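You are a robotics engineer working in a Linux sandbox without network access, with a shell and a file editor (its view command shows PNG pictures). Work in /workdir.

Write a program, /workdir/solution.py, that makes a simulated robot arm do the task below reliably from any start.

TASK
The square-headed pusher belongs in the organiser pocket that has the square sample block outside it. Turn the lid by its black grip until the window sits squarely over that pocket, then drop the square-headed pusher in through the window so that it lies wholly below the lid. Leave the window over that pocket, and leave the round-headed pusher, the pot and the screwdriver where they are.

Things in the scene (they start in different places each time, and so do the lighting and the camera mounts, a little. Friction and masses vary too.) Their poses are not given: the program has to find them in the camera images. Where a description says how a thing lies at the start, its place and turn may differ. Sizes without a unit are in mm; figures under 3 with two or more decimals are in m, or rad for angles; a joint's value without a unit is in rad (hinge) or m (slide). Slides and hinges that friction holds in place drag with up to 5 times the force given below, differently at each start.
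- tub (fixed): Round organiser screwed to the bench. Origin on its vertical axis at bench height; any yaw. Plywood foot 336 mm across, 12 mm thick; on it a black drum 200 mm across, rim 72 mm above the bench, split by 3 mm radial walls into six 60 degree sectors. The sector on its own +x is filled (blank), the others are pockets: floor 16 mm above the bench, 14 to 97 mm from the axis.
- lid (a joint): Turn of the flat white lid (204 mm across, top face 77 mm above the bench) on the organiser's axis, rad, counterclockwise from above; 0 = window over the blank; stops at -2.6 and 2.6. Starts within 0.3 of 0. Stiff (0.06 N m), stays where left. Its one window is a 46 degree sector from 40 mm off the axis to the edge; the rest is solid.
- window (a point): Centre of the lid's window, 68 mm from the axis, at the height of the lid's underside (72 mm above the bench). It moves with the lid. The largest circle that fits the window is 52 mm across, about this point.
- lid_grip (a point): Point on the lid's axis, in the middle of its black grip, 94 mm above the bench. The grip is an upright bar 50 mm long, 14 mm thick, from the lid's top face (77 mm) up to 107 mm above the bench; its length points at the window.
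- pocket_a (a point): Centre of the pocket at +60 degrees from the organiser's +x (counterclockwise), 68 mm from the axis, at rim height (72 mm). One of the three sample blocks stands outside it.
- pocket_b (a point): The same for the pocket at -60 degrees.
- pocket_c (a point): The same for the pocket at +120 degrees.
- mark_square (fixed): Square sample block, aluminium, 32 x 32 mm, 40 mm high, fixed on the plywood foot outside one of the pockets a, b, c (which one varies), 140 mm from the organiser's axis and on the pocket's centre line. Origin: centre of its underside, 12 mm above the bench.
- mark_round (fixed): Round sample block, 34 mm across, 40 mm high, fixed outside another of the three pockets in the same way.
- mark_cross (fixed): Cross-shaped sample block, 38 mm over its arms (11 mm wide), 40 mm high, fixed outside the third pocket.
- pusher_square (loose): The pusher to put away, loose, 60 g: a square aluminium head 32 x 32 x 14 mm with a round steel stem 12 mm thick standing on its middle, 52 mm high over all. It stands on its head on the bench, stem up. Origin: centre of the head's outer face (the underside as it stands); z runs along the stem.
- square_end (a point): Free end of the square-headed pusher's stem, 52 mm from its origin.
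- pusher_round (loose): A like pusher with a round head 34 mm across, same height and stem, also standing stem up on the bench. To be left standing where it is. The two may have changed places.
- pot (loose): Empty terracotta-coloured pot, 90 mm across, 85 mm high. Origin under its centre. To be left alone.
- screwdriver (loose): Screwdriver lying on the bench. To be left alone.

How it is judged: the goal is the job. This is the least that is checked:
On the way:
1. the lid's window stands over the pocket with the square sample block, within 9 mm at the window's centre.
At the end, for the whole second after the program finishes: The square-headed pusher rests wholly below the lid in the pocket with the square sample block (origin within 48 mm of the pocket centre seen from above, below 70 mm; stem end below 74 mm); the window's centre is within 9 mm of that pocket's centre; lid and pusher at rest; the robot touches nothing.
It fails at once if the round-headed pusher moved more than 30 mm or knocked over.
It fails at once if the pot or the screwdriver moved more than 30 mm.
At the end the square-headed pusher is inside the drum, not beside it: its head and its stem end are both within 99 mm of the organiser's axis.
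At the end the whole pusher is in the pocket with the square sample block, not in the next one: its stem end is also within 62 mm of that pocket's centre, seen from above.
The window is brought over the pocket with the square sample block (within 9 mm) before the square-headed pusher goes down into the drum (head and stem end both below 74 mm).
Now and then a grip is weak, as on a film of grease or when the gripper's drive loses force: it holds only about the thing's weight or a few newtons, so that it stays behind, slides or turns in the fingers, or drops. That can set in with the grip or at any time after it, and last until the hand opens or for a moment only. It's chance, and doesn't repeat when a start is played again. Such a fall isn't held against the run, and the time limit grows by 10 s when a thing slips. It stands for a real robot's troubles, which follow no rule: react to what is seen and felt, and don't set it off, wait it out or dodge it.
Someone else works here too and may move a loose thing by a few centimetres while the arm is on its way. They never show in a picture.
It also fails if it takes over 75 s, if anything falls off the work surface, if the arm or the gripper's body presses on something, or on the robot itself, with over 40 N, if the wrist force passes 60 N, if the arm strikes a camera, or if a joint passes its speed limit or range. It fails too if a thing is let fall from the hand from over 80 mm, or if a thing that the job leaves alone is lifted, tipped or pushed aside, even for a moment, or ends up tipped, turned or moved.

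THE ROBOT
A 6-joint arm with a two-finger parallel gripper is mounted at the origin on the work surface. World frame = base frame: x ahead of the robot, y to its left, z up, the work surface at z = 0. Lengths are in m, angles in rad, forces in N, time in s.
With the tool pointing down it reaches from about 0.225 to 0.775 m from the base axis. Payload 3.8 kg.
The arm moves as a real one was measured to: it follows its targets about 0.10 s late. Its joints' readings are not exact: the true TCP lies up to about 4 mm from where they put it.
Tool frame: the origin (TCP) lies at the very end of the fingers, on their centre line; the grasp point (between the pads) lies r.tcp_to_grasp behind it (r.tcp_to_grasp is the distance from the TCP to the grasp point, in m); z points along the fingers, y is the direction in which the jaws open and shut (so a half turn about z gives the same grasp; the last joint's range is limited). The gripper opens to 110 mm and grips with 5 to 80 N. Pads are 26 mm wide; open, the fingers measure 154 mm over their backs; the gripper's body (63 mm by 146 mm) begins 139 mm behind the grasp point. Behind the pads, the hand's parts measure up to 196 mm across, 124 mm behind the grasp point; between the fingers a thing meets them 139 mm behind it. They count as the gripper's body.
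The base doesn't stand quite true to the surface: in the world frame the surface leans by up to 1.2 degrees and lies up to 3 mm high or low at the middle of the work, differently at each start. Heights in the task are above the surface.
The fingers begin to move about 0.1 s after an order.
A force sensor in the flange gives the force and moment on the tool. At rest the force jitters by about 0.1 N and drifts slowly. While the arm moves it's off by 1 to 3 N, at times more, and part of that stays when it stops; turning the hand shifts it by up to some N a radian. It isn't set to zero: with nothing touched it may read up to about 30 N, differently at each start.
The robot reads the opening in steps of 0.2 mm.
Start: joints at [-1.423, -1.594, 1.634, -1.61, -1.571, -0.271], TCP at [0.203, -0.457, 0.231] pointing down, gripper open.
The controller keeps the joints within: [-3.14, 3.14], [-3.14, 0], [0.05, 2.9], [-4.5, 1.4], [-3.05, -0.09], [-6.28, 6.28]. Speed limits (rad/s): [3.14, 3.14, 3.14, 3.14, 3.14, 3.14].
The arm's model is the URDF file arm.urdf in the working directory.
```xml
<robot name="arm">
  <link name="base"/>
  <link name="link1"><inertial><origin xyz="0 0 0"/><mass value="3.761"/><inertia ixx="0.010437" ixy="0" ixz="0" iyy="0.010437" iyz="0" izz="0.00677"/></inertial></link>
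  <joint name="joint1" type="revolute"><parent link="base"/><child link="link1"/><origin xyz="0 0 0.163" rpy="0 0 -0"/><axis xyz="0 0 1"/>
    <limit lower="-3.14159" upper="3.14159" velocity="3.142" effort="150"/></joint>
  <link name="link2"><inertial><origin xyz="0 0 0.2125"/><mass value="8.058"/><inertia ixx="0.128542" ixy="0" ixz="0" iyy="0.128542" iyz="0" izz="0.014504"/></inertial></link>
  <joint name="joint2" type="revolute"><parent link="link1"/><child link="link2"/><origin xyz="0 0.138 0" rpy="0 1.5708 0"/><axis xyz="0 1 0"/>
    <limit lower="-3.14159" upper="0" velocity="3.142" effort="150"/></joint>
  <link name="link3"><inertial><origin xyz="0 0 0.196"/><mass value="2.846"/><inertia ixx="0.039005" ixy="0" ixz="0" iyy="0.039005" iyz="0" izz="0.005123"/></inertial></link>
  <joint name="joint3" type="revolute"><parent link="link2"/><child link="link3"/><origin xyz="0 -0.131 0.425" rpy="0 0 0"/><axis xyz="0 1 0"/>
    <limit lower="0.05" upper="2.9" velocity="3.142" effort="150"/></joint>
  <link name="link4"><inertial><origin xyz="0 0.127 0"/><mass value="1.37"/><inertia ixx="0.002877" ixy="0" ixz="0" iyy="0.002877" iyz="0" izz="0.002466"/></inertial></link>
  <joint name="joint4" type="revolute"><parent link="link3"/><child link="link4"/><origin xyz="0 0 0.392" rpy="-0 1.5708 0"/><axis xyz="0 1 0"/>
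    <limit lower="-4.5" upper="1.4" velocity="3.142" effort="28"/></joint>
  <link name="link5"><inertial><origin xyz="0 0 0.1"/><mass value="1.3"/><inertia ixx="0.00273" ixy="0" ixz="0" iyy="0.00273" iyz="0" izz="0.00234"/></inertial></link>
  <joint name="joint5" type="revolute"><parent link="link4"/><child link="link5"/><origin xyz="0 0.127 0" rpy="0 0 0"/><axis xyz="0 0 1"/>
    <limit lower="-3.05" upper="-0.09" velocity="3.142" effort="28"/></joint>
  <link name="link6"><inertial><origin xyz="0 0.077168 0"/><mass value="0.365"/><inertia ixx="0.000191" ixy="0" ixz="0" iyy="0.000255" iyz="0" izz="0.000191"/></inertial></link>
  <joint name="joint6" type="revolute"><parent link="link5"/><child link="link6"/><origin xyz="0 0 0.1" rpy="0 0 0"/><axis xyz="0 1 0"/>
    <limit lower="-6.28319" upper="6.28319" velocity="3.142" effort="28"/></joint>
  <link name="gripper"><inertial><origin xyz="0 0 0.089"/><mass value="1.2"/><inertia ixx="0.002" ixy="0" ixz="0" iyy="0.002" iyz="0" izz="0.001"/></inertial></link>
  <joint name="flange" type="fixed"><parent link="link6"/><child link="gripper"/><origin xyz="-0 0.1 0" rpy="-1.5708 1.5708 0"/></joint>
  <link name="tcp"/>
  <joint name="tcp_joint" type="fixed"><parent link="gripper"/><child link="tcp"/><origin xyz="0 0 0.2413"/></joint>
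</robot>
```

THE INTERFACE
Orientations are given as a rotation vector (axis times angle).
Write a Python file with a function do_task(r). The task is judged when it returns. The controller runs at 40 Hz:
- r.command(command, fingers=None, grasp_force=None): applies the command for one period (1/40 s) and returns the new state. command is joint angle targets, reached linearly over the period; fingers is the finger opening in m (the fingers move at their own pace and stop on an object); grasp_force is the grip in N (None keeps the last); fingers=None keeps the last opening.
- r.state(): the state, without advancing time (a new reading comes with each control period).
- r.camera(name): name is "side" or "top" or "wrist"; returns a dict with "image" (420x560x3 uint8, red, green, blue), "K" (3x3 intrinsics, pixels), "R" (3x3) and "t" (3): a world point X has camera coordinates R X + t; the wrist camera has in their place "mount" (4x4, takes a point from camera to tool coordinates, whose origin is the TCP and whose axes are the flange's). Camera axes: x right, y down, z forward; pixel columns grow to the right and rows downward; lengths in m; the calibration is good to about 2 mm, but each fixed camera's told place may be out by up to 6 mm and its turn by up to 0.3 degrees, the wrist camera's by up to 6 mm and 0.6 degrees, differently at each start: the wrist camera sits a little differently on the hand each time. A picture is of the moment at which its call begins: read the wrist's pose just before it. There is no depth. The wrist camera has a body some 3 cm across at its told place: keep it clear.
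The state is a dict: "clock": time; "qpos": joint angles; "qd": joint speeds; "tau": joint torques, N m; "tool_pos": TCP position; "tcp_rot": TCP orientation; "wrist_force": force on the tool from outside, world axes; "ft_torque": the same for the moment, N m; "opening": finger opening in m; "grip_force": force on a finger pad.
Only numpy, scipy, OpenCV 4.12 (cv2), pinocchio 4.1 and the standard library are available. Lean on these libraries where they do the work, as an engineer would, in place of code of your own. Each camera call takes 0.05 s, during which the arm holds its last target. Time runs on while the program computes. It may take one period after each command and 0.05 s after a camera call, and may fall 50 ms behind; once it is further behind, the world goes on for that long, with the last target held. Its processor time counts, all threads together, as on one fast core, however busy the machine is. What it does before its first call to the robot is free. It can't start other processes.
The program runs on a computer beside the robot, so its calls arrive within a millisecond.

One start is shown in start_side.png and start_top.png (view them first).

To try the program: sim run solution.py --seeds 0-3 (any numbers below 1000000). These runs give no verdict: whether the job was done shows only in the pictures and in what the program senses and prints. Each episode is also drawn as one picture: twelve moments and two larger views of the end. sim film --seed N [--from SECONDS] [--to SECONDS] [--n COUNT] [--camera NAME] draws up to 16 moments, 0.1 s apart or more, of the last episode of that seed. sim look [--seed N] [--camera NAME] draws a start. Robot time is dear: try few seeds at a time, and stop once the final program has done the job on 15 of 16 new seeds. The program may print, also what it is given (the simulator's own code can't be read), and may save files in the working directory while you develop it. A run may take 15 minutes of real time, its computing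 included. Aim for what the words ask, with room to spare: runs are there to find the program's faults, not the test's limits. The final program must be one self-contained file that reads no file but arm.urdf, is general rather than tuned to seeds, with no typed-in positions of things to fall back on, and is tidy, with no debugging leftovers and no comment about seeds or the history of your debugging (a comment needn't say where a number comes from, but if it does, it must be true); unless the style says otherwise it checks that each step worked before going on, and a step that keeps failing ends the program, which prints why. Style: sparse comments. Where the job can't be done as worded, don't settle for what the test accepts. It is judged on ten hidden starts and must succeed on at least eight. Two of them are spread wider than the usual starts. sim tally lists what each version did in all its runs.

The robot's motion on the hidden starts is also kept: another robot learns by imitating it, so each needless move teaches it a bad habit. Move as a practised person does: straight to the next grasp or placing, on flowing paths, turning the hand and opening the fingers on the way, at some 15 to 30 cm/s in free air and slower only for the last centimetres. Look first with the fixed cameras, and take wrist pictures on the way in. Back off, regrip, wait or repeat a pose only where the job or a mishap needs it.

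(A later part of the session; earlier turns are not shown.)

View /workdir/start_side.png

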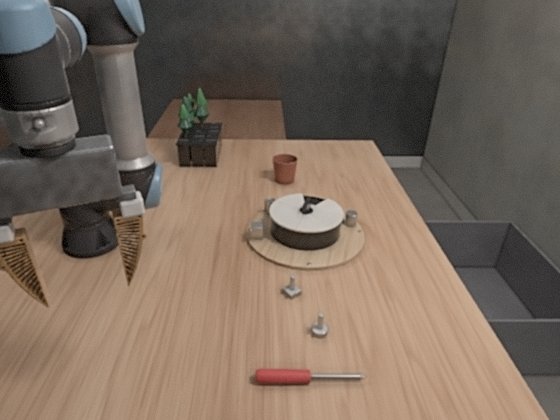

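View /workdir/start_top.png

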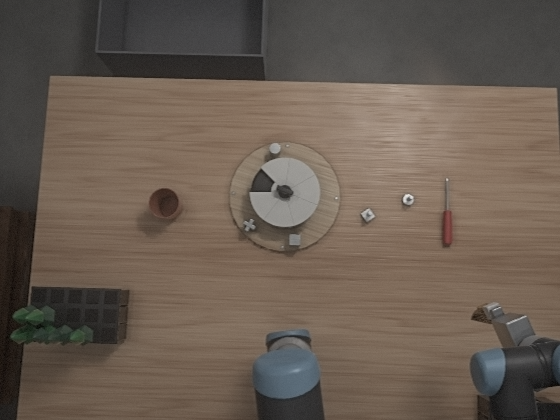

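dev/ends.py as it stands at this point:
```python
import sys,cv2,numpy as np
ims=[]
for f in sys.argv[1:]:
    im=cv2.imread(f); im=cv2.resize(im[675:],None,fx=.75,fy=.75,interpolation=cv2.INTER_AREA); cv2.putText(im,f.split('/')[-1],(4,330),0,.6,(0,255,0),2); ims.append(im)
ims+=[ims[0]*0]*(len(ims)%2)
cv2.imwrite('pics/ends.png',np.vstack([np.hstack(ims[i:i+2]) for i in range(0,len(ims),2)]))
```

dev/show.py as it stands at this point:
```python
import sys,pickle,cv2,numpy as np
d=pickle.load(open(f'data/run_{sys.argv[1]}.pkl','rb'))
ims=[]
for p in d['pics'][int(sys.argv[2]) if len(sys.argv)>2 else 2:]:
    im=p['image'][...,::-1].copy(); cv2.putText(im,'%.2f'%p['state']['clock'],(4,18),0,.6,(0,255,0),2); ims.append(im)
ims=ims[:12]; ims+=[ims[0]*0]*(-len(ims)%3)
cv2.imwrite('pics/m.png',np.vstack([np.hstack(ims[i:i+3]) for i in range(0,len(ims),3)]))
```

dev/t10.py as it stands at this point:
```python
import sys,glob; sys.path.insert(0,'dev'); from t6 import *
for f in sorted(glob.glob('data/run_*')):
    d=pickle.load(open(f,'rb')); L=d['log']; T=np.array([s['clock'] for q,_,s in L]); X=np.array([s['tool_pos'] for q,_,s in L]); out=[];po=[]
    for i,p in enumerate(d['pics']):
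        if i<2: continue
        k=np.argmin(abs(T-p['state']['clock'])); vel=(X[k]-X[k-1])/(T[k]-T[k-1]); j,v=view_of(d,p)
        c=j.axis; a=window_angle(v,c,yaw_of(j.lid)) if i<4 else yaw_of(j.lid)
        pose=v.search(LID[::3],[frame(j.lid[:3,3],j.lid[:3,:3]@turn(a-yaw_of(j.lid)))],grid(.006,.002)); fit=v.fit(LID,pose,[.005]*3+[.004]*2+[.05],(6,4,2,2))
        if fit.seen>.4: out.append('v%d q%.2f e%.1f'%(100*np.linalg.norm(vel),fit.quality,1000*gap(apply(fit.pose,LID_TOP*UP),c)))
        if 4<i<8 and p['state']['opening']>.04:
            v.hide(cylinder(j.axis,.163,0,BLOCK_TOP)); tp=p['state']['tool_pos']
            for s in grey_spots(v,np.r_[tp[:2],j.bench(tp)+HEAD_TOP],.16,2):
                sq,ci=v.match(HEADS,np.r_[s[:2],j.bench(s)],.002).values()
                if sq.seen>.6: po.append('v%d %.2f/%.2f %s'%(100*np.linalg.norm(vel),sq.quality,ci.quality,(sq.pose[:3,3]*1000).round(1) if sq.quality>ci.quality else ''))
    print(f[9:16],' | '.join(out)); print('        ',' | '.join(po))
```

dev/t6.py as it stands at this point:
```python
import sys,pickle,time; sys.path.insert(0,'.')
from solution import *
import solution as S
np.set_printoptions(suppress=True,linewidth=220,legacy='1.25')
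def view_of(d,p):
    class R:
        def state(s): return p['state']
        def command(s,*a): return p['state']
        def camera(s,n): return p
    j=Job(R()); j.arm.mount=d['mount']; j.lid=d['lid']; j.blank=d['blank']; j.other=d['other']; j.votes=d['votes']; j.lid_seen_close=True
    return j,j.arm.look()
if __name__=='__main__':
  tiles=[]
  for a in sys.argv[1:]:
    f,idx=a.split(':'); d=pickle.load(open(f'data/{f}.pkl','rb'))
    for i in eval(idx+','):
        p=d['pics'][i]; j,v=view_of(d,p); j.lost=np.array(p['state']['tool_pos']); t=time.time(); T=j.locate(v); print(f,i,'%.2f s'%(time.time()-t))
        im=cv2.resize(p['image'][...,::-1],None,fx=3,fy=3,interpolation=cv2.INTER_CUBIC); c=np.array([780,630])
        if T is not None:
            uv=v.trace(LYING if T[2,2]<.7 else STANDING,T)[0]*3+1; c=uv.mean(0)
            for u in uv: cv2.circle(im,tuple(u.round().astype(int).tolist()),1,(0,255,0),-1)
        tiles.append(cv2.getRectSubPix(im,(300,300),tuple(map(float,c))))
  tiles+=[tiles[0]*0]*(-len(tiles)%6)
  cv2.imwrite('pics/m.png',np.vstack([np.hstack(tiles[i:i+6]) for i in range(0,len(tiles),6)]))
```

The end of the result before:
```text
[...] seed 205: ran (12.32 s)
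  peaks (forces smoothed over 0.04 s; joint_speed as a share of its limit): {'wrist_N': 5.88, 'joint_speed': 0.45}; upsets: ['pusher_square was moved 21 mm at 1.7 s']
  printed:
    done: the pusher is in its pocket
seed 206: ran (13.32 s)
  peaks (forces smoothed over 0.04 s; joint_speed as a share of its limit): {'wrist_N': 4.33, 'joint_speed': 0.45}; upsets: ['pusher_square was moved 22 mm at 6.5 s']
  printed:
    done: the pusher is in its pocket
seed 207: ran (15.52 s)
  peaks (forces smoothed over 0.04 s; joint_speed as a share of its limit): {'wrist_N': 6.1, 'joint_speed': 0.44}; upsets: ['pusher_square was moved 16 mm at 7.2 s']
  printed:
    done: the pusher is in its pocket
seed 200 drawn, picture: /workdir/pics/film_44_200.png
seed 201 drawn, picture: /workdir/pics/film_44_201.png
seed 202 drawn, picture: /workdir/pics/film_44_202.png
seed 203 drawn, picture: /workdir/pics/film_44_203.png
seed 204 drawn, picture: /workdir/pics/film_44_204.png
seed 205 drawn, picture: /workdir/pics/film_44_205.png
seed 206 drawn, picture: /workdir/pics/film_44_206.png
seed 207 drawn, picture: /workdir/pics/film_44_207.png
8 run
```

```bash
cd /workdir; sim run solution.py --seeds 208-215; python3 dev/ends.py pics/film_44_20[0-7].png; cp pics/ends.png pics/ends1.png; python3 dev/ends.py $(ls pics/film_*_20[89].png pics/film_*_21[0-5].png)
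```

View /workdir/pics/ends1.png

View /workdir/pics/ends.png

```text
seed 208: ran (14.65 s, 0.05 s of it while the program computed)
  peaks (forces smoothed over 0.04 s; joint_speed as a share of its limit): {'wrist_N': 8.41, 'joint_speed': 0.55}
  printed:
    done: the pusher is in its pocket
seed 209: ran (13.7 s)
  peaks (forces smoothed over 0.04 s; joint_speed as a share of its limit): {'wrist_N': 6.16, 'joint_speed': 0.45}
  printed:
    done: the pusher is in its pocket
seed 210: ran (14.15 s, 0.05 s of it while the program computed)
  peaks (forces smoothed over 0.04 s; joint_speed as a share of its limit): {'wrist_N': 5.34, 'joint_speed': 0.44}; upsets: ['pusher_square was moved 23 mm at 7.2 s']
  printed:
    done: the pusher is in its pocket
seed 211: ran (12.98 s, 0.06 s of it while the program computed)
  peaks (forces smoothed over 0.04 s; joint_speed as a share of its limit): {'wrist_N': 6.45, 'joint_speed': 0.48}; upsets: ['pusher_square was moved 22 mm at 6.0 s']
  printed:
    done: the pusher is in its pocket
seed 212: ran (18.36 s, 0.08 s of it while the program computed)
  peaks (forces smoothed over 0.04 s; joint_speed as a share of its limit): {'wrist_N': 10.88, 'joint_speed': 0.5}
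  printed:
    7.9 s, put_away: the pusher is not where it was
    done: the pusher is in its pocket
seed 213: ran (13.77 s, 0.05 s of it while the program computed)
  peaks (forces smoothed over 0.04 s; joint_speed as a share of its limit): {'wrist_N': 3.88, 'joint_speed': 0.44}
  printed:
    done: the pusher is in its pocket
seed 214: ran (13.22 s)
  peaks (forces smoothed over 0.04 s; joint_speed as a share of its limit): {'wrist_N': 5.12, 'joint_speed': 0.53}; upsets: ['pusher_square was moved 24 mm at 6.1 s']
  printed:
    done: the pusher is in its pocket
seed 215: ran (14.27 s)
  peaks (forces smoothed over 0.04 s; joint_speed as a share of its limit): {'wrist_N': 9.12, 'joint_speed': 0.44}; upsets: ['pusher_square was moved 25 mm at 7.4 s']
  printed:
    done: the pusher is in its pocket
seed 208 drawn, picture: /workdir/pics/film_52_208.png
seed 209 drawn, picture: /workdir/pics/film_52_209.png
seed 210 drawn, picture: /workdir/pics/film_52_210.png
seed 211 drawn, picture: /workdir/pics/film_52_211.png
seed 212 drawn, picture: /workdir/pics/film_52_212.png
seed 213 drawn, picture: /workdir/pics/film_52_213.png
seed 214 drawn, picture: /workdir/pics/film_52_214.png
seed 215 drawn, picture: /workdir/pics/film_52_215.png
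8 run
```

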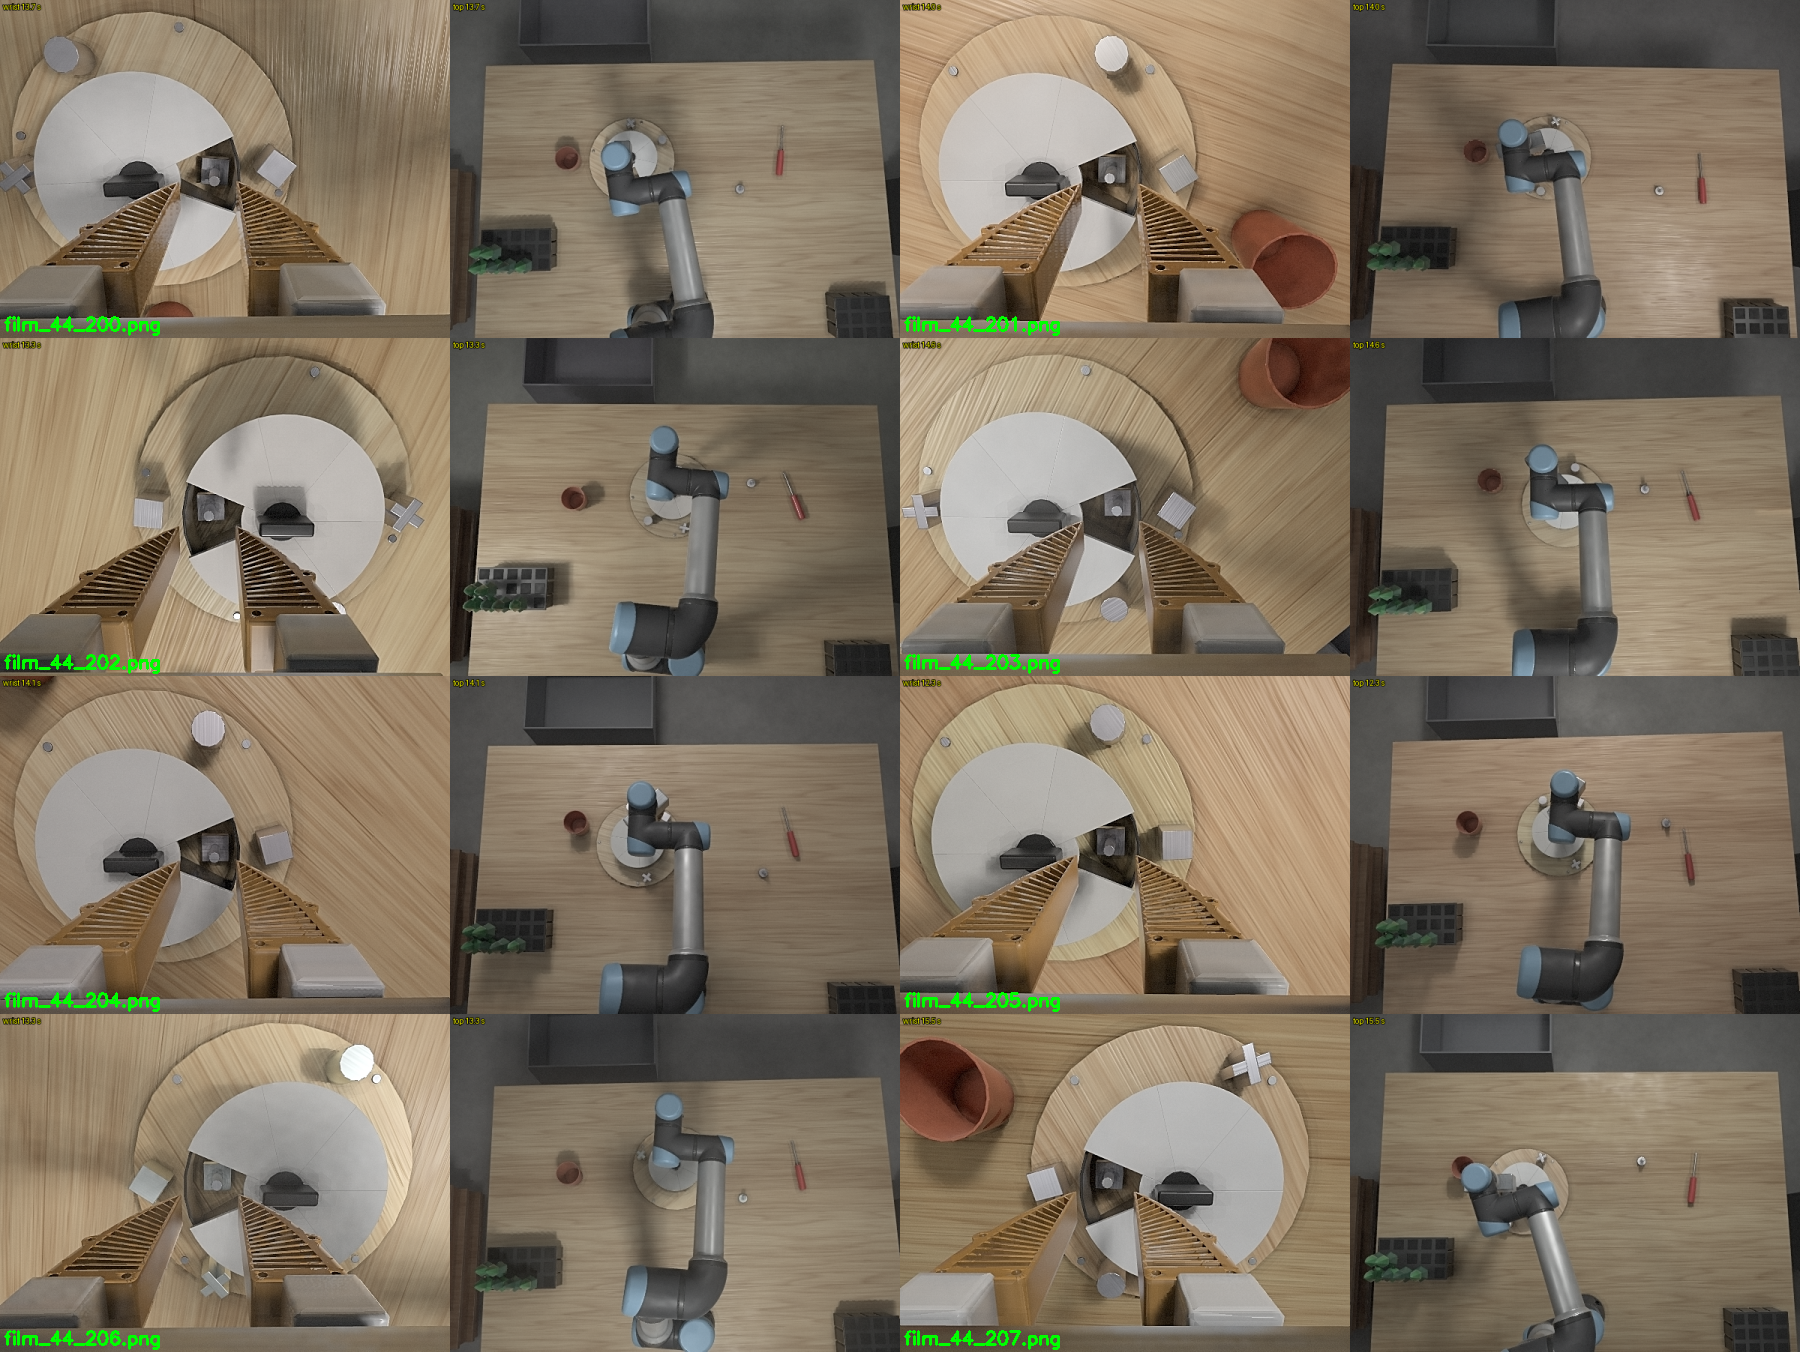

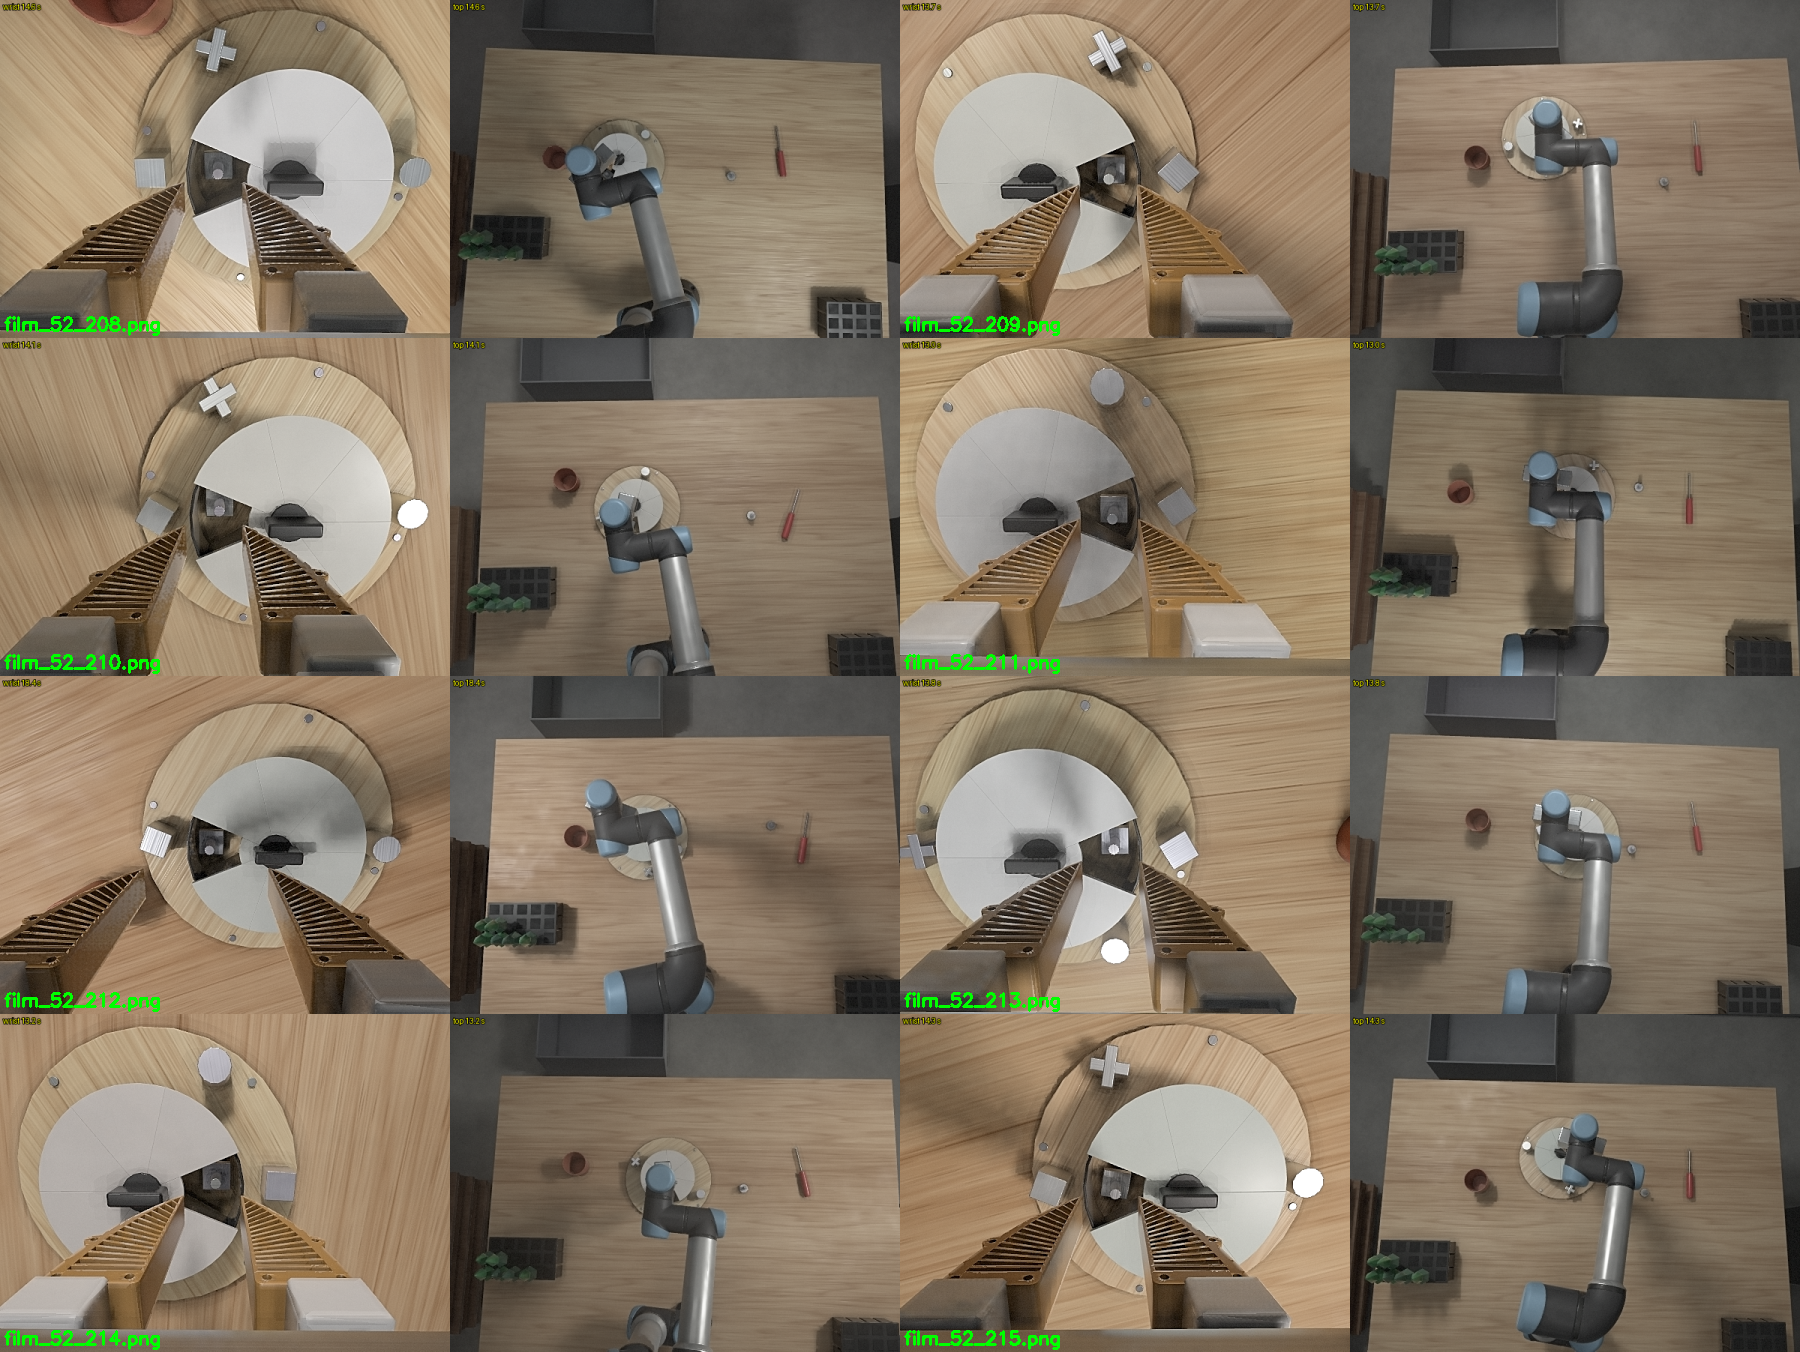

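```bash
cd /workdir; sim run dev/rec.py --seeds 212 | tee /tmp/o; k=$(grep KEY /tmp/o | awk '{print $2}'); python3 dev/show.py $k 1; cp data/run_$k.pkl data/miss212.pkl; python3 dev/t10.py | grep -A1 -e "$k"; python3 - <<'E'
import sys; sys.path.insert(0,'dev'); from t6 import *
d=pickle.load(open('data/miss212.pkl','rb'))
for p in d['pics'][1:4]:
    m=true_mount(p,p['state']['opening']); T=p['mount']@np.linalg.inv(m); print((T[:3,3]*1000).round(1),np.degrees(pin.log3(T[:3,:3])).round(2))
E
```

View /workdir/pics/m.png

```text
seed 212: ran (18.36 s, 0.08 s of it while the program computed)
  peaks (forces smoothed over 0.04 s; joint_speed as a share of its limit): {'wrist_N': 10.85, 'joint_speed': 0.5}
  printed:
      0.00 see_pushers ->True (array([ 588.2, -308.2,   -0.1]), '87.6') (235 ms)
      2.62 see_lid ->True (array([540.4, 189.1,   2.1]), 'err -66.8', array([-0.94, -0.73])) (23 ms)
      3.12 see_lid ->True (array([540.5, 188.5,   1.4]), 'err -70.1', array([-0.95, -0.66])) (7 ms)
      5.47 see_lid ->True (array([542.1, 187.6,   1.4]), 'err -1.0', array([-0.93, -0.7 ])) (8 ms)
      7.38 see_pushers ->False (array([ 582.3, -302.4,    2.1]), '87.6') (16 ms)
      7.62 see_pushers ->False (array([ 508.6, -133.9,    2.2]), '0.0') (20 ms)
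      7.88 see_pushers ->False (array([ 508.6, -133.9,    2.2]), '0.0') (8 ms)
    7.9 s, put_away: the pusher is not where it was
      8.40 see_lid ->False (array([542.1, 187.6,   1.4]), 'err -1.2', array([-0.93, -0.7 ])) (7 ms)
      10.30 see_lid ->False (array([542.1, 187.6,   1.4]), 'err -1.2', array([-0.93, -0.7 ])) (7 ms)
      10.80 see_pushers ->True (array([ 509.5, -131.9,   -2.2]), '41.0') (23 ms)
      11.30 see_pushers ->True (array([ 508.6, -133.1,   -2.7]), '40.8') (28 ms)
      13.72 see_held -> (array([-0.5,  0.2, 27.7]), '-0.2') (3 ms)
      13.72 see_lid ->False (array([542.1, 187.6,   1.4]), 'err -1.2', array([-0.93, -0.7 ])) (8 ms)
      14.22 see_held -> (array([-0.8, -0. , 27.2]), '0.1') (4 ms)
      14.22 see_lid ->True (array([540.7, 188.4,   4.1]), 'err -1.6', array([-1.  , -0.64])) (8 ms)
      16.18 see_lid ->True (array([540.6, 187. ,   2.7]), 'err -0.4', array([-0.87, -0.28])) (7 ms)
      17.01 see_lid ->True (array([540.2, 187.2,   2.3]), 'err -0.6', array([-0.81, -0.09])) (8 ms)
    done: the pusher is in its pocket
    votes [[1.2, 1.2, 2.2], [1.0, 0.7, 0.5], [1.4, 2.2, 0.9]]
    KEY 0.06944
seed 212 drawn, picture: /workdir/pics/film_53_212.png
1 run
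0.06944 v27 q0.62 e2.0 | v14 q0.81 e1.5 | v0 q0.94 e2.0 | v27 q0.68 e1.3 | v22 q0.77 e1.5 | v2 q0.92 e0.4 | v0 q0.93 e0.1
         v27 0.46/0.63  | v26 0.55/0.74  | v16 0.45/0.73 
[ 4.5  3.5 -1.6] [ 0.06 -0.25 -0.25]
[ 4.2  2.8 -3.9] [ 0.13  0.27 -0.06]
[ 4.6  3.1 -1.8] [-0.29 -0.03 -0.13]
```

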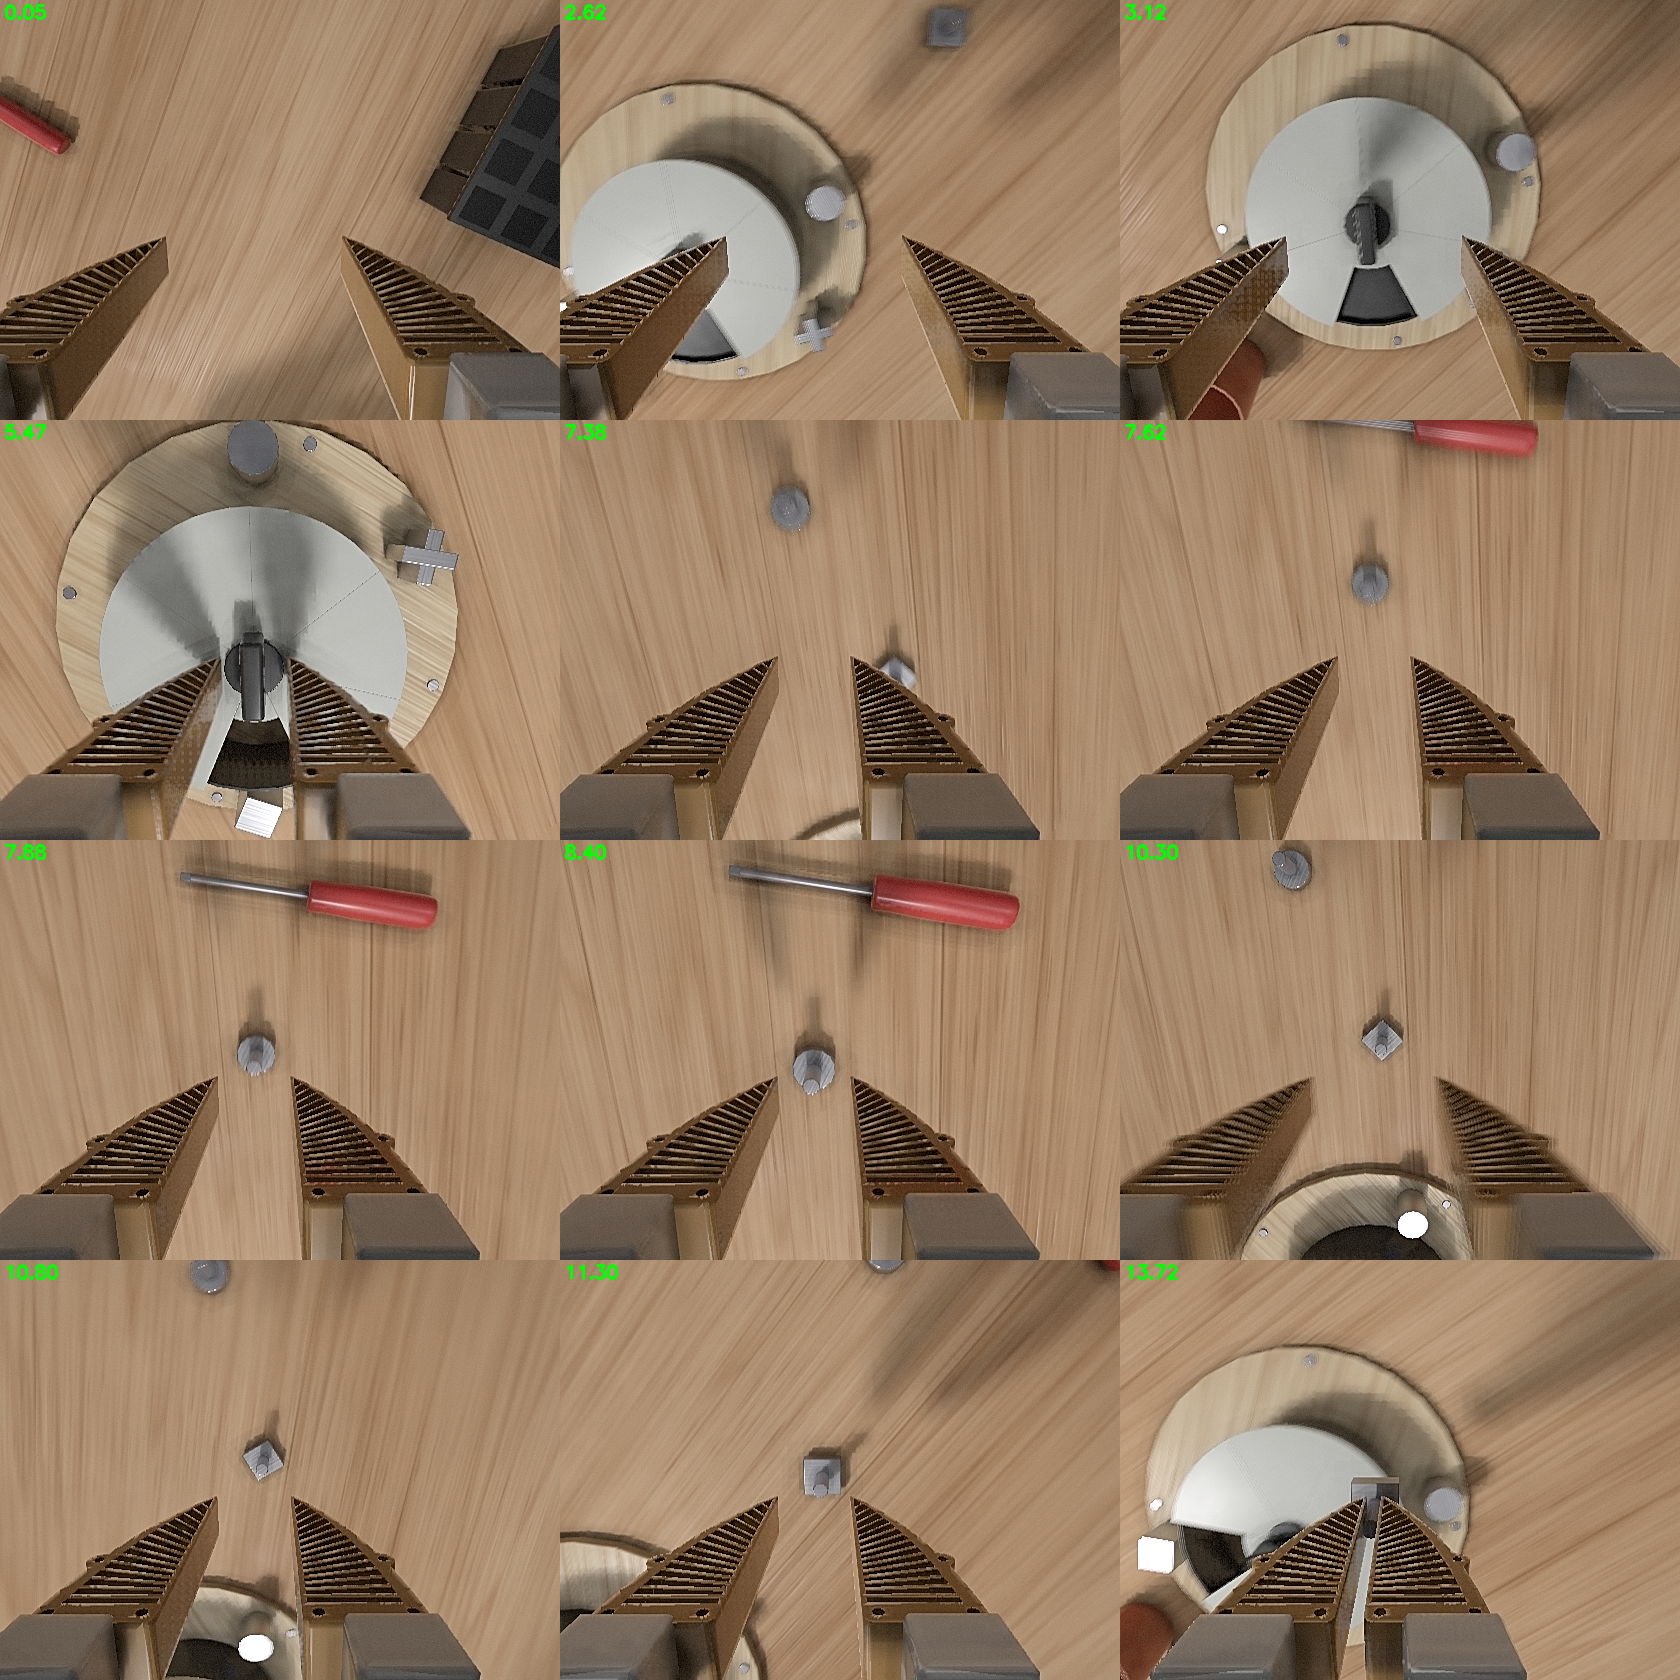

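```bash
cd /workdir; sim tally; grep -n "print\|open(\|seed\|dbg" solution.py; awk 'length>120' solution.py | wc -l; wc -l solution.py
```

```text
version 1, dev/grab.py: 4 runs, on seeds 0-3; peak wrist force 0 N, highest fall 0 mm, largest shift of a thing to be left alone 0 mm
version 2, dev/probe.py: 3 runs, on seeds 0-2; peak wrist force 6 N, highest fall 0 mm, largest shift of a thing to be left alone 0 mm
version 3, dev/rec.py: 4 runs, on seeds 0-1,100,212; peak wrist force 11 N, highest fall 11 mm, largest shift of a thing to be left alone 0 mm
version 4, dev/rec.py: 6 runs, on seeds 2-7; peak wrist force 8 N, highest fall 6 mm, largest shift of a thing to be left alone 0 mm
version 5, dev/drop.py: 4 runs, on seeds 5-6; peak wrist force 8 N, highest fall 92 mm, largest shift of a thing to be left alone 0 mm
version 6, dev/drop.py: 10 runs, on seeds 2-5,7-12; peak wrist force 23 N, highest fall 92 mm, largest shift of a thing to be left alone 0 mm
version 7, solution.py: 6 runs, on seeds 100-105; peak wrist force 8 N, highest fall 6 mm, largest shift of a thing to be left alone 0 mm
version 8, solution.py as it stands: 16 runs, on seeds 200-215; peak wrist force 11 N, highest fall 8 mm, largest shift of a thing to be left alone 0 mm
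566:    def open(self, opening):
614:                print(f"{self.arm.state['clock']:.1f} s, {reason}")
708:            arm.open(OPEN)
745:        arm.open(OPEN)
841:            arm.open(opening)
931:        arm.open(RELEASE)
1022:        print("done: the pusher is in its pocket")
1024:        print(f"gave up: {failure}")
0
1024 solution.py
```

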